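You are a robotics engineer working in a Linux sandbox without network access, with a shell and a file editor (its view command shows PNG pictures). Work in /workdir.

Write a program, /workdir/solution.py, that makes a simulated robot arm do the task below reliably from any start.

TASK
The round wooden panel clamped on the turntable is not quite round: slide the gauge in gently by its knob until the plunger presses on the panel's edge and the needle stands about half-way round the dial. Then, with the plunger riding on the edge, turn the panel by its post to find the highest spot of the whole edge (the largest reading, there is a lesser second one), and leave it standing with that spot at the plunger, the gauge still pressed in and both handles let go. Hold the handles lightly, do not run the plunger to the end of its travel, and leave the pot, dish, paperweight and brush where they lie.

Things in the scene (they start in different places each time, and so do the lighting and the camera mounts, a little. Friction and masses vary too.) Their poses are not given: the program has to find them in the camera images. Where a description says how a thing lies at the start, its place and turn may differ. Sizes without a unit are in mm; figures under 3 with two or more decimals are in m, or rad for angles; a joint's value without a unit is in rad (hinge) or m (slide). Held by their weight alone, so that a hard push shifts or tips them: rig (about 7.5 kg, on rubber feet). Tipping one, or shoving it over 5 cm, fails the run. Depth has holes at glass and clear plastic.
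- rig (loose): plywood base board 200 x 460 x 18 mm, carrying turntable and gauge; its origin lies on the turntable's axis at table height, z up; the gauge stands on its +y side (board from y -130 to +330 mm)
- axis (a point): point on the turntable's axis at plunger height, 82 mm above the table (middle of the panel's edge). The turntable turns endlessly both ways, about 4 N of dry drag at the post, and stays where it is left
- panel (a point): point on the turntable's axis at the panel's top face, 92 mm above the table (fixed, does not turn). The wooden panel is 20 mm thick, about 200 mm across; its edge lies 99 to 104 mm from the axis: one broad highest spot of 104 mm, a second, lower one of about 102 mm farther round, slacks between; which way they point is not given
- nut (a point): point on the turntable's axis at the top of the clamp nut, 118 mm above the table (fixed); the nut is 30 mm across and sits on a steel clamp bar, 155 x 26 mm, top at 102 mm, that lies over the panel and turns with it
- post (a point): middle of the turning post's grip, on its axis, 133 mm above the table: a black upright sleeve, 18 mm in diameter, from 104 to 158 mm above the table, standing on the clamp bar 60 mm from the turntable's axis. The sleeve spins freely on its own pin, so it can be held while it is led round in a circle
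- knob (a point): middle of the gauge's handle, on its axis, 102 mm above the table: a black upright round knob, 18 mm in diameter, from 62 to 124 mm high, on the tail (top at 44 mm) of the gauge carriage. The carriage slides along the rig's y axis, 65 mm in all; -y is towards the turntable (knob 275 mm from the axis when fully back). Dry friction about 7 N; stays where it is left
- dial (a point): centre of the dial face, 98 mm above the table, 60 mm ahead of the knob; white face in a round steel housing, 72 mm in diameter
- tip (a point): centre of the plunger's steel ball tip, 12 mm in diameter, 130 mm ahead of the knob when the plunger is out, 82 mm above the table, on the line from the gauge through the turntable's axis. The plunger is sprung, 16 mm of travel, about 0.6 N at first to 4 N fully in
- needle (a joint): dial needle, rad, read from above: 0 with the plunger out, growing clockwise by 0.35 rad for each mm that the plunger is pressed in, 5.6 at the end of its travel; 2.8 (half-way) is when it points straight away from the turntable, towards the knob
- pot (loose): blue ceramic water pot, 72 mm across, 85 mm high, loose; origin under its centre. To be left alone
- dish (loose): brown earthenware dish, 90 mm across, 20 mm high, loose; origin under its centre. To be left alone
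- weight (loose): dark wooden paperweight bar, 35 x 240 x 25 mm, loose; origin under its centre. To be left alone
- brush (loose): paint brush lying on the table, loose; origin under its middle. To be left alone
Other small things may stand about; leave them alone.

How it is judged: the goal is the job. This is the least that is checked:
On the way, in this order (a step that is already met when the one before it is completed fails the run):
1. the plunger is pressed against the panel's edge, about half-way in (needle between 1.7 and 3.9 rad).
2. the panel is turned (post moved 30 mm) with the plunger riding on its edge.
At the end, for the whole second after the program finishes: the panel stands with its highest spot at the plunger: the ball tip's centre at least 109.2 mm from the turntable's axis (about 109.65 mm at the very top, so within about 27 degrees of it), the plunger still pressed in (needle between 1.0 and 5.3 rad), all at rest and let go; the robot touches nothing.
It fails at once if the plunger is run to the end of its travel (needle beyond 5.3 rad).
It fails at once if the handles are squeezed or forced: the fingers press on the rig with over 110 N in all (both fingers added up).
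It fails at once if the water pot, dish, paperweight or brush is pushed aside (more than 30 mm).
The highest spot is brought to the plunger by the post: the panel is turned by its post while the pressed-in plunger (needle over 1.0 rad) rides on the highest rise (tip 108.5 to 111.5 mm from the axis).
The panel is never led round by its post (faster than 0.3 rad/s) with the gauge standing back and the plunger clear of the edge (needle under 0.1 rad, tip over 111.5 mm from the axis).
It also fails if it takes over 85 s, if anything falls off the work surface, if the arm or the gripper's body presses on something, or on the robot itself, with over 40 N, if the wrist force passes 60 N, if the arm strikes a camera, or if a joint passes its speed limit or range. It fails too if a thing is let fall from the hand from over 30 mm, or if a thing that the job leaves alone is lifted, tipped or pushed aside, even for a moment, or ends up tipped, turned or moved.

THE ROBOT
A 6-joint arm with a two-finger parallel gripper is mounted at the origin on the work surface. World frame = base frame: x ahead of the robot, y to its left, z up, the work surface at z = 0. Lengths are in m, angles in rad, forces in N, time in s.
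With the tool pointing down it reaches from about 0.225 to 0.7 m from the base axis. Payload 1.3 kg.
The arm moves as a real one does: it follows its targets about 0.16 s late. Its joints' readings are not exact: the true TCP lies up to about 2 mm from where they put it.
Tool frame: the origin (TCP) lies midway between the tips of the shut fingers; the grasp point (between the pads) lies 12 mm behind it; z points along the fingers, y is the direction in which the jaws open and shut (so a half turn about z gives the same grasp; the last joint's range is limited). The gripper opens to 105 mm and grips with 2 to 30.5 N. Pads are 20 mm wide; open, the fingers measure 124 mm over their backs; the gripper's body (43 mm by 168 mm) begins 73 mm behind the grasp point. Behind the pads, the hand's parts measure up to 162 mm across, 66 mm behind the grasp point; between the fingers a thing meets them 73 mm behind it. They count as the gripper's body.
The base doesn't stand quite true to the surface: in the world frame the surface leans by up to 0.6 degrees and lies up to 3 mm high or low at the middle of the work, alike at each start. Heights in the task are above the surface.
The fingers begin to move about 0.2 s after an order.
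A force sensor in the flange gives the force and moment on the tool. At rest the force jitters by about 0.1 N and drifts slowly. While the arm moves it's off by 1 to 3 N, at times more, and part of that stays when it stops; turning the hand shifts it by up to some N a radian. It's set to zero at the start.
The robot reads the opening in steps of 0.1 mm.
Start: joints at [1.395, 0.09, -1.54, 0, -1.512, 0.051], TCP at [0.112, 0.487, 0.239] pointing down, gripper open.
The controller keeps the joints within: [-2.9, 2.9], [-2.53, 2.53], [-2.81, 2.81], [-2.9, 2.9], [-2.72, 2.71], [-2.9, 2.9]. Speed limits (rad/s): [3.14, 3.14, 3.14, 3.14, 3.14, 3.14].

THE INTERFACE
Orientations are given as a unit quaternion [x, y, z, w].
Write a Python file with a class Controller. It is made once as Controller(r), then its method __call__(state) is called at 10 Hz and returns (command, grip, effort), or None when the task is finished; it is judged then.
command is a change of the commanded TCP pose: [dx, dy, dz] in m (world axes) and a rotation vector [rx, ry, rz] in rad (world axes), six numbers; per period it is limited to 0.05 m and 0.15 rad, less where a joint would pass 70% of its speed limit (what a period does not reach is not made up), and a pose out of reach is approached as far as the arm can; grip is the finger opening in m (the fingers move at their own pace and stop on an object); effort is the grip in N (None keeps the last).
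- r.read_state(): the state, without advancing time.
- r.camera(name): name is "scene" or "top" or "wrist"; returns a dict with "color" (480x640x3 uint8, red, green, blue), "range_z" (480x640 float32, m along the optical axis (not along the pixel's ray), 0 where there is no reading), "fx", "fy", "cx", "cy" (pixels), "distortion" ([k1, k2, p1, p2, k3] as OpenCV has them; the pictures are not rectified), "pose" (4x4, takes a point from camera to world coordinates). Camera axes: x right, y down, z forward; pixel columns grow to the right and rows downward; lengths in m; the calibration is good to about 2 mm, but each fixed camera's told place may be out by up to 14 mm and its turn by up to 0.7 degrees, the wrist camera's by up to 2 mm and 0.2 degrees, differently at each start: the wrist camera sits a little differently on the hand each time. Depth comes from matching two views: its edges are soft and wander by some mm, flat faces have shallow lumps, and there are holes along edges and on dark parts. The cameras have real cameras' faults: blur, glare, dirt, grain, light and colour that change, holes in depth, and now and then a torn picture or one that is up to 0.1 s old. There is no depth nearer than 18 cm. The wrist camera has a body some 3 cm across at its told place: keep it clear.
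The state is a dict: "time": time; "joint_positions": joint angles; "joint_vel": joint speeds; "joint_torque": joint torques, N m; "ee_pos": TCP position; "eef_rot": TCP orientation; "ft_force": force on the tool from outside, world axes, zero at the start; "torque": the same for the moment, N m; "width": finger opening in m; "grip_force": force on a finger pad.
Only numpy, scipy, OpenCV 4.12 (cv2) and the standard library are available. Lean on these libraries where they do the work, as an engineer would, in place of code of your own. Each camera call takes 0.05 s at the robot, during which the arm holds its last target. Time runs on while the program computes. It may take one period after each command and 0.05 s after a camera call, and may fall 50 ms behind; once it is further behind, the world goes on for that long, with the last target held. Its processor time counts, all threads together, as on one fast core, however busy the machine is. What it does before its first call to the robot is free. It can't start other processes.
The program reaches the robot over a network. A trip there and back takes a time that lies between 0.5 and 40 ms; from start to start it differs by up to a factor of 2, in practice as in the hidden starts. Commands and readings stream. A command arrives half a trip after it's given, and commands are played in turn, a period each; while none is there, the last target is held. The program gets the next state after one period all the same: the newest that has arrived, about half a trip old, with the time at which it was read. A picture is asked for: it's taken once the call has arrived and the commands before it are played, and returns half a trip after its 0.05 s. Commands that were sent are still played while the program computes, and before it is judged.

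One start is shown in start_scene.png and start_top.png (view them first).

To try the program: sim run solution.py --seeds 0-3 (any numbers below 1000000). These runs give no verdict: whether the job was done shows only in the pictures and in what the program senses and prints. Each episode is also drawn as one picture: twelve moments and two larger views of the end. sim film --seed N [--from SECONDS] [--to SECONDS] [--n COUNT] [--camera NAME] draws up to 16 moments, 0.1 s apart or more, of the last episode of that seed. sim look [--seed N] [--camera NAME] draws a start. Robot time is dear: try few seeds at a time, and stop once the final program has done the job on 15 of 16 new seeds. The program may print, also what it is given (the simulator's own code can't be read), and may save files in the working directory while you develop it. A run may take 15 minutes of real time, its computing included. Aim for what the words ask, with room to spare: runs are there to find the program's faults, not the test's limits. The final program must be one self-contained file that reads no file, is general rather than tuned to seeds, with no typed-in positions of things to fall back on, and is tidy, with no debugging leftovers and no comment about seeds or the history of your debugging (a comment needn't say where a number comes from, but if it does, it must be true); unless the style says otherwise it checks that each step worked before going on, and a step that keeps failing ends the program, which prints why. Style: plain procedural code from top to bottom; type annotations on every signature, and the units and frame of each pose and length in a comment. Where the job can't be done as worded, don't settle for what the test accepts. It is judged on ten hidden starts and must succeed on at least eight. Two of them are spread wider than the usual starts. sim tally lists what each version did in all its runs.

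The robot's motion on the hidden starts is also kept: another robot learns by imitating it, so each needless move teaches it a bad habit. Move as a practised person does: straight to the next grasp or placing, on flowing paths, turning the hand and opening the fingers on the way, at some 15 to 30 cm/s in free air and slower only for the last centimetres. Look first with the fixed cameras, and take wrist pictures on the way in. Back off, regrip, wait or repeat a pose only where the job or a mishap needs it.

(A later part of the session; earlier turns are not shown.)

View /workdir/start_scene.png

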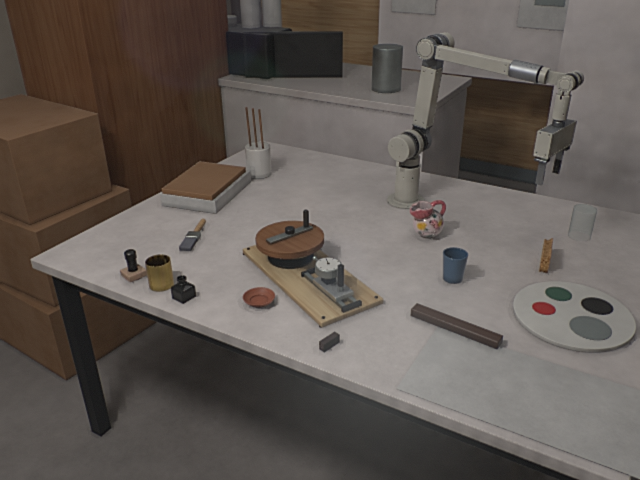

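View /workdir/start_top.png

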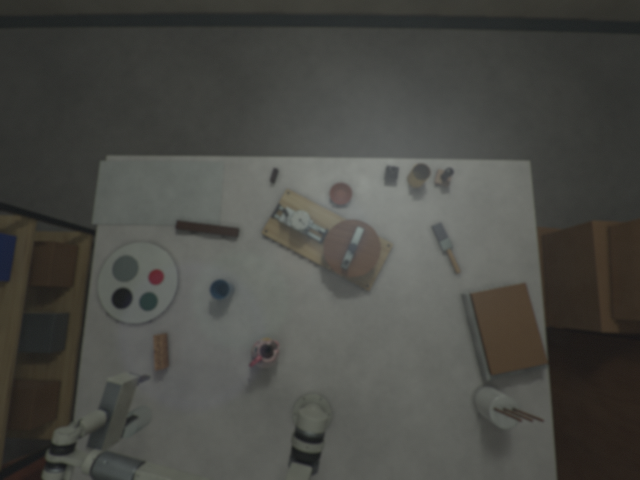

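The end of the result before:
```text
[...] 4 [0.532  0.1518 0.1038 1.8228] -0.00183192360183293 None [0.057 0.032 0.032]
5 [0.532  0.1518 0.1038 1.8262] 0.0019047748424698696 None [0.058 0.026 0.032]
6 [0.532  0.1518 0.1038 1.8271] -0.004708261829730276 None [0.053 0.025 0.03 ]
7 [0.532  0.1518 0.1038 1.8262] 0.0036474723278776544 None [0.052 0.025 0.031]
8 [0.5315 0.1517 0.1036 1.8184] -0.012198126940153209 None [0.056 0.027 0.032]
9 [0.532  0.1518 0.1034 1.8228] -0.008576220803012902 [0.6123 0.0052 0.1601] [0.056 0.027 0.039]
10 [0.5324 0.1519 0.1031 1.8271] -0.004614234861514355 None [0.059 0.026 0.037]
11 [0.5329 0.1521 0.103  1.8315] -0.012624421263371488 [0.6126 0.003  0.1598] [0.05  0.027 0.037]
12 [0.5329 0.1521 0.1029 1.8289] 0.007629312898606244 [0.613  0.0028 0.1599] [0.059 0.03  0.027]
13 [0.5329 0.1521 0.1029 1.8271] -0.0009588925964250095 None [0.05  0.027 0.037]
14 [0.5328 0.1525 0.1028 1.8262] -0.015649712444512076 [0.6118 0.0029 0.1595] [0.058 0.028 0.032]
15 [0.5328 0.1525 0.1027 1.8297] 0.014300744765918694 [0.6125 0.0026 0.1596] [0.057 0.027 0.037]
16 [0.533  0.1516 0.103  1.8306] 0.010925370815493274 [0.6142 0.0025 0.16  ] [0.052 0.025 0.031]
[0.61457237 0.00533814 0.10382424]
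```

```bash
cd /workdir; cat > wrap.txt <<'E'

import pickle as _pk
_C = Controller
class _Rob:
    def __init__(s, r): s.r=r; s.pics=[]
    def read_state(s): return s.r.read_state()
    def camera(s, n):
        c=s.r.camera(n); s.pics.append((n,c,s.r.read_state())); return c
class Controller:
    def __init__(s, r): s.rob=_Rob(r); s.c=_C(s.rob); s.log=[]
    def __call__(s, st):
        out=s.c(st); a=s.c.arm
        g=s.c.job; nm=[]
        while g is not None and getattr(g,'gi_frame',None) is not None: nm.append(g.gi_code.co_name); g=g.gi_yieldfrom
        s.log.append((st,a.pos.copy(),a.tare.copy(),'/'.join(nm[1:])))
        if out is None:
            s.rob.camera('wrist')
            tag='%d_%d'%tuple(abs(s.rob.pics[0][1]['pose'][:2,3])*1e4)
            _pk.dump((s.log,s.rob.pics),open('/workdir/data/r_%s.pkl'%tag,'wb')); print('log',tag)
        return out
E
cat > dev.sh <<'E'
cat solution.py wrap.txt > dev.py; sim run dev.py --seeds $1
E
cat > show.py <<'E'
import pickle,sys,numpy as np
np.set_printoptions(suppress=True,linewidth=200)
log,pics=pickle.load(open('data/r_%s.pkl'%sys.argv[1],'rb'))
pp=None
for st,p,tare,nm in log:
    v=0 if pp is None else np.linalg.norm(st['ee_pos']-pp['ee_pos'])/max(st['time']-pp['time'],1e-3);pp=st
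    print('%5.2f %-28s'%(st['time'],nm),(st['ee_pos']*1e3).round(1),'v%3.0f'%(v*1e3),'err',((p-st['ee_pos'])*1e3).round(1),'F',(st['ft_force']-tare).round(1),'w%.1f g%.1f'%(st['width']*1e3,st['grip_force']))
E
sh dev.sh 0-1
```

```text
seed 0: stopped at 18.12 s: the program stopped with an error, or used up its computing time (18.12 s, 0.08 s of it while the program computed)
  peaks (forces smoothed over 0.04 s; joint_speed as a share of its limit): {'wrist_N': 16.87, 'joint_speed': 0.62}
  printed:
    Traceback (most recent call last):
      File "/workdir/dev.py", line 561, in __call__
        _pk.dump((s.log,s.rob.pics),open('/workdir/data/r_%s.pkl'%tag,'wb')); print('log',tag)
        ~~~~~~~~^^^^^^^^^^^^^^^^^^^^^^^^^^^^^^^^^^^^^^^^^^^^^^^^^^^^^^^^^^^^
    OSError: [Errno 27] File too large
    gauge slid in 41.3 mm, needle at 2.57 rad
    33 readings round the edge: 2.23 to 3.63 rad, scatter 0.072 rad
    highest spot at the plunger, needle at 3.59 rad
seed 1: stopped at 19.07 s: the program stopped with an error, or used up its computing time (19.07 s, 0.07 s of it while the program computed)
  peaks (forces smoothed over 0.04 s; joint_speed as a share of its limit): {'wrist_N': 11.35, 'joint_speed': 0.7}
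  printed:
    Traceback (most recent call last):
      File "/workdir/dev.py", line 561, in __call__
        _pk.dump((s.log,s.rob.pics),open('/workdir/data/r_%s.pkl'%tag,'wb')); print('log',tag)
        ~~~~~~~~^^^^^^^^^^^^^^^^^^^^^^^^^^^^^^^^^^^^^^^^^^^^^^^^^^^^^^^^^^^^
    OSError: [Errno 27] File too large
    gauge slid in 41.3 mm, needle at 2.63 rad
    33 readings round the edge: 2.60 to 4.00 rad, scatter 0.071 rad
    highest spot at the plunger, needle at 3.93 rad
seed 0 drawn, picture: /workdir/pics/film_12_0.png
seed 1 drawn, picture: /workdir/pics/film_12_1.png
2 run
```

```bash
cd /workdir; rm data/r_*; python3 - <<'E'
s=open('wrap.txt').read()
s=s.replace("""            _pk.dump((s.log,s.rob.pics),""","""            for n,c,_ in s.rob.pics:
                c['color']=cv2.imencode('.jpg',c['color'],[1,96])[1]; c['range_z']=cv2.imencode('.png',(c['range_z']*1e4).clip(0,65535).astype('u2'))[1]
            _pk.dump((s.log,s.rob.pics),""")
open('wrap.txt','w').write(s)
E
cat > ld.py <<'E'
import pickle,cv2,numpy as np
def load(tag):
    log,pics=pickle.load(open(tag if '/' in tag else 'data/r_%s.pkl'%tag,'rb'))
    for n,c,_ in pics:
        c['color']=cv2.imdecode(c['color'],1);c['range_z']=cv2.imdecode(c['range_z'],-1).astype('f4')/1e4
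    return log,pics
E
sh dev.sh 2-3; ls -la data/r_*; python3 show.py $(ls data/r_* | head -1 | sed 's/.*r_//;s/.pkl//')
```

View /workdir/pics/film_12_0.png

```text
seed 2: ran (13.7 s, 0.28 s of it while the program computed)
  peaks (forces smoothed over 0.04 s; joint_speed as a share of its limit): {'wrist_N': 26.07, 'joint_speed': 0.7}
  printed:
    gauge slid in 48.0 mm, needle at 2.68 rad
    stopped: the post slipped from the fingers
    log 4027_439
seed 3: stopped at 85.00 s: out of time (85.0 s, 0.07 s of it while the program computed)
  peaks (forces smoothed over 0.04 s; joint_speed as a share of its limit): {'wrist_N': 12.81, 'joint_speed': 0.7}
  printed:
    gauge slid in 46.8 mm, needle at 2.64 rad
    33 readings round the edge: 2.45 to 3.94 rad, scatter 0.067 rad
seed 2 drawn, picture: /workdir/pics/film_14_2.png
seed 3 drawn, picture: /workdir/pics/film_14_3.png
2 run
-rw-r--r-- 1 agent agent 12316148 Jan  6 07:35 data/r_4027_439.pkl
 0.00 take_knob/reach_handle       [112.3 486.5 237.2] v  0 err [ 1.4 -0.9 -0.1] F [0. 0. 0.] w105.0 g0.0
 0.23 take_knob/reach_handle       [112.3 486.5 237.2] v  0 err [ 5.6 -3.7 -0.3] F [-0.3 -0.1 -0.2] w105.0 g0.0
 0.33 take_knob/reach_handle       [112.6 486.5 237.5] v  4 err [12.3 -8.1 -1. ] F [-0.2 -0.1 -0.5] w105.0 g0.0
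 0.42 take_knob/reach_handle       [115.6 485.2 238.3] v 34 err [ 18.9 -13.1  -2.4] F [-0.8 -0.6 -0.8] w92.6 g0.0
 0.53 take_knob/reach_handle       [121.4 481.5 238. ] v 69 err [ 25.3 -17.4  -2.9] F [-0.2 -0.5  0.1] w71.1 g0.0
 0.62 take_knob/reach_handle       [129.9 475.9 237.5] v101 err [ 31.5 -21.5  -3.2] F [0.  0.9 0.7] w49.9 g0.0
 0.72 take_knob/reach_handle       [140.9 468.8 236.8] v131 err [ 37.5 -25.4  -3.5] F [0. 0. 0.] w44.8 g0.0
 0.82 take_knob/reach_handle       [154.3 460.1 236.1] v160 err [ 43.1 -29.2  -3.9] F [0. 0. 0.] w44.0 g0.0
 0.93 take_knob/reach_handle       [170.1 449.9 235.2] v188 err [ 48.4 -32.7  -4.3] F [0. 0. 0.] w44.0 g0.0
 1.02 take_knob/reach_handle       [188.  438.3 234.1] v213 err [ 53.2 -36.   -4.6] F [0. 0. 0.] w44.0 g0.0
 1.12 take_knob/reach_handle       [207.8 425.4 233. ] v237 err [ 57.6 -38.9  -4.9] F [0. 0. 0.] w44.0 g0.0
 1.23 take_knob/reach_handle       [229.5 411.3 231.7] v259 err [ 61.3 -41.4  -5.1] F [0. 0. 0.] w44.0 g0.0
 1.32 take_knob/reach_handle       [252.8 396.2 230.4] v278 err [ 64.4 -43.6  -5.3] F [0. 0. 0.] w44.0 g0.0
 1.43 take_knob/reach_handle       [277.4 380.1 229. ] v294 err [ 66.9 -45.2  -5.5] F [0. 0. 0.] w44.0 g0.0
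 1.52 take_knob/reach_handle       [303.1 363.4 227.5] v307 err [ 68.7 -46.4  -5.7] F [0. 0. 0.] w44.0 g0.0
 1.62 take_knob/reach_handle       [329.6 346.  226.9] v317 err [ 69.8 -47.   -6.8] F [0. 0. 0.] w44.0 g0.0
 1.73 take_knob/reach_handle       [356.3 327.7 226.6] v323 err [ 70.6 -46.7  -8.1] F [0. 0. 0.] w44.0 g0.0
 1.82 take_knob/reach_handle       [382.7 308.8 223.5] v326 err [ 71.1 -45.5  -6.6] F [0. 0. 0.] w44.0 g0.0
 1.93 take_knob/reach_handle       [409.8 290.9 221.8] v326 err [ 70.2 -44.7  -6.5] F [0. 0. 0.] w44.0 g0.0
 2.02 take_knob/reach_handle       [436.8 273.2 220.4] v323 err [ 68.5 -43.5  -6.6] F [0. 0. 0.] w44.0 g0.0
 2.12 take_knob/reach_handle       [463.3 255.8 219. ] v317 err [ 66.  -41.8  -6.6] F [0. 0. 0.] w44.0 g0.0
 2.23 take_knob/reach_handle       [488.9 239.  217.7] v307 err [ 62.9 -39.6  -6.6] F [0. 0. 0.] w44.0 g0.0
 2.33 take_knob/reach_handle       [513.4 222.8 216.4] v294 err [ 59.1 -37.   -6.5] F [0. 0. 0.] w44.0 g0.0
 2.42 take_knob/reach_handle       [536.6 207.6 215.1] v278 err [ 54.6 -34.   -6.4] F [0. 0. 0.] w44.0 g0.0
 2.52 take_knob/reach_handle       [558.2 193.4 213.9] v259 err [ 49.7 -30.6  -6.2] F [0. 0. 0.] w44.0 g0.0
 2.62 take_knob/reach_handle       [577.9 180.3 212.8] v237 err [ 44.1 -26.9  -5.9] F [0. 0. 0.] w44.0 g0.0
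 2.73 take_knob/reach_handle       [595.7 168.6 211.8] v213 err [ 38.2 -22.9  -5.6] F [0. 0. 0.] w44.0 g0.0
 2.83 take_knob/reach_handle       [611.2 158.4 210.9] v186 err [ 28.1 -22.   -5.6] F [0. 0. 0.] w44.0 g0.0
 2.99 take_knob/reach_handle       [629.2 146.6 209.3] v129 err [ 13.2 -14.7 -10.8] F [0. 0. 0.] w44.0 g0.0
 3.16 take_knob/reach_handle       [637.4 138.4 207.1] v 71 err [  4.2  -6.8 -23.2] F [0. 0. 0.] w44.0 g0.0
 3.33 take_knob/reach_handle       [642.1 134.  201.6] v 51 err [ -1.1  -2.4 -37.5] F [ 0.1 -0.5 -0.5] w44.0 g0.0
 3.49 take_knob/reach_handle       [643.1 133.1 189.4] v 74 err [ -2.4  -1.5 -46.2] F [-1.  -0.4 -0.2] w44.0 g0.0
 3.66 take_knob/reach_handle       [641.6 132.5 168.6] v125 err [ -0.9  -1.  -37.3] F [-1.1 -0.6 -1.6] w44.0 g0.0
 3.76 take_knob/reach_handle       [641.6 132.6 154.9] v138 err [ -1.   -1.  -33.1] F [-1.1  0.5 -0.4] w44.0 g0.0
 3.86 take_knob/reach_handle       [640.8 132.3 140. ] v149 err [ -0.2  -0.7 -24.8] F [-0.3 -0.6  0.1] w44.0 g0.0
 3.96 take_knob/reach_handle       [640.5 132.3 128.7] v113 err [  0.1  -0.7 -16.6] F [-0.2  0.1 -1.2] w44.0 g0.0
 4.06 take_knob/reach_handle       [640.6 132.2 120.7] v 80 err [ 0.  -0.7 -8.9] F [ 1.  -0.  -1.9] w44.0 g0.0
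 4.16 take_knob/close_on_handle    [640.6 132.1 115.9] v 48 err [-0.  -0.6 -4. ] F [-1.6 -0.1 -0.8] w44.0 g0.0
 4.26 take_knob/close_on_handle    [640.8 132.2 114. ] v 19 err [-0.2 -0.6 -2.2] F [ 0.2  0.1 -0.6] w44.0 g0.0
 4.36 take_knob/close_on_handle    [640.9 132.2 113.7] v  4 err [-0.3 -0.6 -1.9] F [ 0.1  0.  -0. ] w44.0 g0.0
 4.46 take_knob/close_on_handle    [641.  132.2 113.6] v  1 err [-0.4 -0.7 -1.8] F [0.2 0.4 0.5] w31.6 g0.0
 4.56 press_gauge                  [640.8 132.  113.5] v  3 err [-1.7 -3.  -1.6] F [-2.4 -0.2  2.2] w17.6 g12.0
 4.72 press_gauge                  [640.8 132.  113.4] v  0 err [-4.7 -8.2 -1.4] F [-1.6  0.3  3.6] w17.6 g12.0
 4.89 press_gauge                  [640.9 131.9 113.4] v  1 err [ -8.3 -14.2  -1. ] F [-1.4  4.1  6.3] w17.6 g12.0
 5.06 press_gauge                  [639.5 129.6 113.4] v 16 err [-10.1 -17.4  -1. ] F [2.9 6.6 1.9] w17.6 g12.0
 5.22 press_gauge                  [636.1 123.6 113.4] v 41 err [ -8.6 -14.9  -0.9] F [3.3 6.2 1.5] w17.6 g12.0
 5.39 press_gauge                  [632.8 118.  113.3] v 39 err [ -6.8 -11.8  -0.9] F [2.7 6.9 1.5] w17.6 g12.0
 5.56 press_gauge                  [630.6 114.1 113.3] v 27 err [ -6.1 -10.6  -0.7] F [2.5 6.8 2.3] w17.6 g12.0
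 5.72 press_gauge                  [629.  111.3 113.3] v 19 err [ -5.9 -10.4  -0.7] F [3.9 5.9 2.3] w17.6 g12.0
 5.89 press_gauge                  [627.5 108.6 113.2] v 18 err [ -5.9 -10.3  -0.6] F [3.4 6.  2. ] w17.6 g12.0
 6.06 press_gauge                  [626.  106.  113.2] v 18 err [ -5.9 -10.3  -0.5] F [3.2 6.2 1.7] w17.6 g12.0
 6.22 press_gauge                  [624.5 103.4 113.2] v 18 err [ -5.8 -10.3  -0.5] F [3.8 6.4 1.6] w17.6 g12.0
 6.39 press_gauge                  [623.1 101.  113.2] v 16 err [-5.4 -9.6 -0.5] F [ 4.3  6.8 -0. ] w17.6 g12.0
 6.56 press_gauge                  [621.8  98.7 113.1] v 16 err [-4.6 -8.2 -0.5] F [4.6 6.6 0.1] w17.6 g12.0
 6.72 press_gauge                  [620.8  97.  113.1] v 12 err [-3.9 -6.9 -0.5] F [ 5.2  7.9 -0.4] w17.6 g12.0
 6.89 press_gauge                  [620.2  96.  113.1] v  7 err [-3.4 -6.1 -0.5] F [6.  7.6 0.5] w17.6 g12.0
 7.06 let_go                       [619.9  95.5 113.1] v  3 err [-3.1 -5.6 -0.5] F [5.5 7.6 0.3] w17.6 g12.0
 7.22 let_go                       [619.8  95.3 113.1] v  2 err [-3.  -5.4 -0.5] F [5.  7.8 0.3] w17.6 g12.0
 7.32 let_go                       [619.8  95.2 113.1] v  0 err [-3.  -5.4 -0.4] F [4.3 7.5 0.1] w17.6 g12.0
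 7.42 take_post/reach_handle       [617.2  92.1 110.6] v 48 err [-0.4 -2.3  5. ] F [-0.2 -0.5 -0.6] w30.0 g0.0
 7.52 take_post/reach_handle       [616.   90.2 109.8] v 24 err [ 0.8 -0.4 14.2] F [-0.5  0.  -1.3] w42.2 g0.0
 7.62 take_post/reach_handle       [615.4  89.4 112.1] v 26 err [ 0.6 -1.3 24.6] F [-0.4 -0.7 -0.2] w43.8 g0.0
 7.72 take_post/reach_handle       [614.3  89.  117.3] v 53 err [-0.8 -6.  35.1] F [-0.3 -0.  -2.3] w44.0 g0.0
 7.82 take_post/reach_handle       [614.8  88.4 129.1] v118 err [ -5.3 -13.7  40. ] F [-1.4  0.  -0.1] w44.0 g0.0
 7.92 take_post/reach_handle       [615.2  85.7 145.7] v168 err [-11.1 -22.4  39.1] F [-0.5 -0.1 -0.4] w44.0 g0.0
 8.02 take_post/reach_handle       [613.5  79.5 164. ] v194 err [-16.1 -30.3  33.5] F [0. 0. 0.] w44.0 g0.0
 8.12 take_post/reach_handle       [609.   69.9 179.9] v191 err [-19.5 -37.2  26. ] F [0. 0. 0.] w44.0 g0.0
 8.22 take_post/reach_handle       [603.1  57.5 194. ] v196 err [-22.3 -43.   14.8] F [0. 0. 0.] w44.0 g0.0
 8.32 take_post/reach_handle       [595.9  42.7 204.6] v196 err [-24.5 -47.8   4.2] F [0. 0. 0.] w44.0 g0.0
 8.42 take_post/reach_handle       [587.5  25.8 210.4] v197 err [-25.9 -51.3  -1.6] F [0. 0. 0.] w44.0 g0.0
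 8.52 take_post/reach_handle       [578.1   7.5 212.1] v207 err [-26.3 -53.5  -3.3] F [0. 0. 0.] w44.0 g0.0
 8.62 take_post/reach_handle       [568.6 -10.8 212.1] v206 err [-26.5 -55.4  -3.3] F [0. 0. 0.] w44.0 g0.0
 8.72 take_post/reach_handle       [560.  -28.1 211.8] v193 err [-27.1 -57.5  -3. ] F [0. 0. 0.] w44.0 g0.0
 8.82 take_post/reach_handle       [552.3 -44.5 211.5] v181 err [-27.9 -58.9  -2.6] F [0. 0. 0.] w44.0 g0.0
 8.92 take_post/reach_handle       [544.6 -60.5 211. ] v178 err [-27.9 -58.7  -2.1] F [0. 0. 0.] w44.0 g0.0
 9.02 take_post/reach_handle       [536.7 -76.6 210.5] v180 err [-26.4 -56.1  -1.6] F [0. 0. 0.] w44.0 g0.0
 9.12 take_post/reach_handle       [529.1 -92.7 212.8] v179 err [-26.2 -55.7  -4.2] F [0. 0. 0.] w44.0 g0.0
 9.28 take_post/reach_handle       [ 518.4 -111.7  210.6] v138 err [-19.1 -44.1  -7.3] F [0. 0. 0.] w44.0 g0.0
 9.43 take_post/reach_handle       [ 511.6 -127.2  210.8] v107 err [-11.9 -29.7 -19.6] F [0. 0. 0.] w44.0 g0.0
 9.59 take_post/reach_handle       [ 507.7 -136.4  206.7] v 68 err [ -7.9 -20.9 -32. ] F [-1.3 -1.6 -1. ] w44.0 g0.0
 9.75 take_post/reach_handle       [ 508.4 -139.5  198.8] v 54 err [ -8.8 -18.1 -41.5] F [-1.1 -1.4 -0.2] w44.0 g0.0
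 9.91 take_post/reach_handle       [ 508.2 -139.6  180.4] v117 err [ -8.6 -18.  -32.7] F [-1.1 -2.4 -1.1] w44.0 g0.0
10.01 take_post/reach_handle       [ 508.  -139.6  167. ] v134 err [ -8.4 -18.1 -27.1] F [-2.3 -0.2  0.3] w44.0 g0.0
10.11 take_post/reach_handle       [ 507.4 -139.5  154.2] v128 err [ -7.9 -18.2 -19.5] F [-1.2 -2.  -1.5] w44.0 g0.0
10.21 take_post/reach_handle       [ 507.2 -139.5  144.5] v 97 err [ -7.7 -18.2 -12.2] F [-1.5 -1.4 -1.2] w44.0 g0.0
10.31 take_post/reach_handle       [ 507.1 -139.6  137.7] v 68 err [ -7.6 -18.1  -5.5] F [-0.3 -1.5 -1.7] w44.0 g0.0
10.41 take_post/close_on_handle    [ 507.1 -139.6  133.7] v 40 err [ -7.6 -18.1  -1.5] F [-1.5 -1.2 -0.8] w44.0 g0.0
10.51 take_post/close_on_handle    [ 507.1 -139.7  132.2] v 15 err [ -7.6 -18.    0. ] F [-1.5 -1.2 -1.3] w44.0 g0.0
10.61 take_post/close_on_handle    [ 507.2 -139.8  131.9] v  3 err [ -7.7 -17.9   0.3] F [ 0.  -0.2 -0. ] w44.0 g0.0
10.71 take_post/close_on_handle    [ 508.1 -143.   131.8] v 33 err [ -8.1 -15.5   0.4] F [  7.6 -10.3  -3.4] w31.6 g6.1
10.81 turn_to_highest              [ 507.  -143.4  131.5] v 12 err [ -2.4 -16.4   0.9] F [-8.3 -7.1  4.6] w16.6 g12.0
10.97 turn_to_highest              [ 507.  -143.6  131.5] v  1 err [  7.2 -17.2   1.4] F [-7.5 -5.4  6.7] w16.6 g12.0
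11.12 turn_to_highest              [ 509.9 -144.8  131.5] v 20 err [ 16.2 -14.6   1.8] F [-8.1 -3.8  7.1] w16.6 g12.0
11.28 turn_to_highest              [ 517.9 -147.3  131.5] v 53 err [19.5 -8.5  2.2] F [-8.9 -6.3  6.1] w16.6 g12.0
11.44 turn_to_highest              [ 529.  -148.8  131.5] v 70 err [19.1 -1.5  2.2] F [ -6.4 -12.    2.3] w16.6 g12.0
11.60 turn_to_highest              [ 540.4 -148.1  131.6] v 73 err [17.   5.3  2.2] F [ -3.7 -15.1  -0.2] w16.6 g12.0
11.76 turn_to_highest              [ 551.6 -145.3  131.6] v 73 err [13.7 11.3  2.1] F [  1.7 -17.6  -1.8] w16.7 g12.0
11.92 turn_to_highest              [ 562.1 -140.2  131.9] v 74 err [ 9.2 16.4  1.5] F [  7.5 -21.4  -5.2] w16.5 g12.0
12.07                              [ 570.3 -125.2  132.6] v108 err [1.  1.5 0.8] F [-0.6  1.3 -1.8] w4.6 g0.0
```

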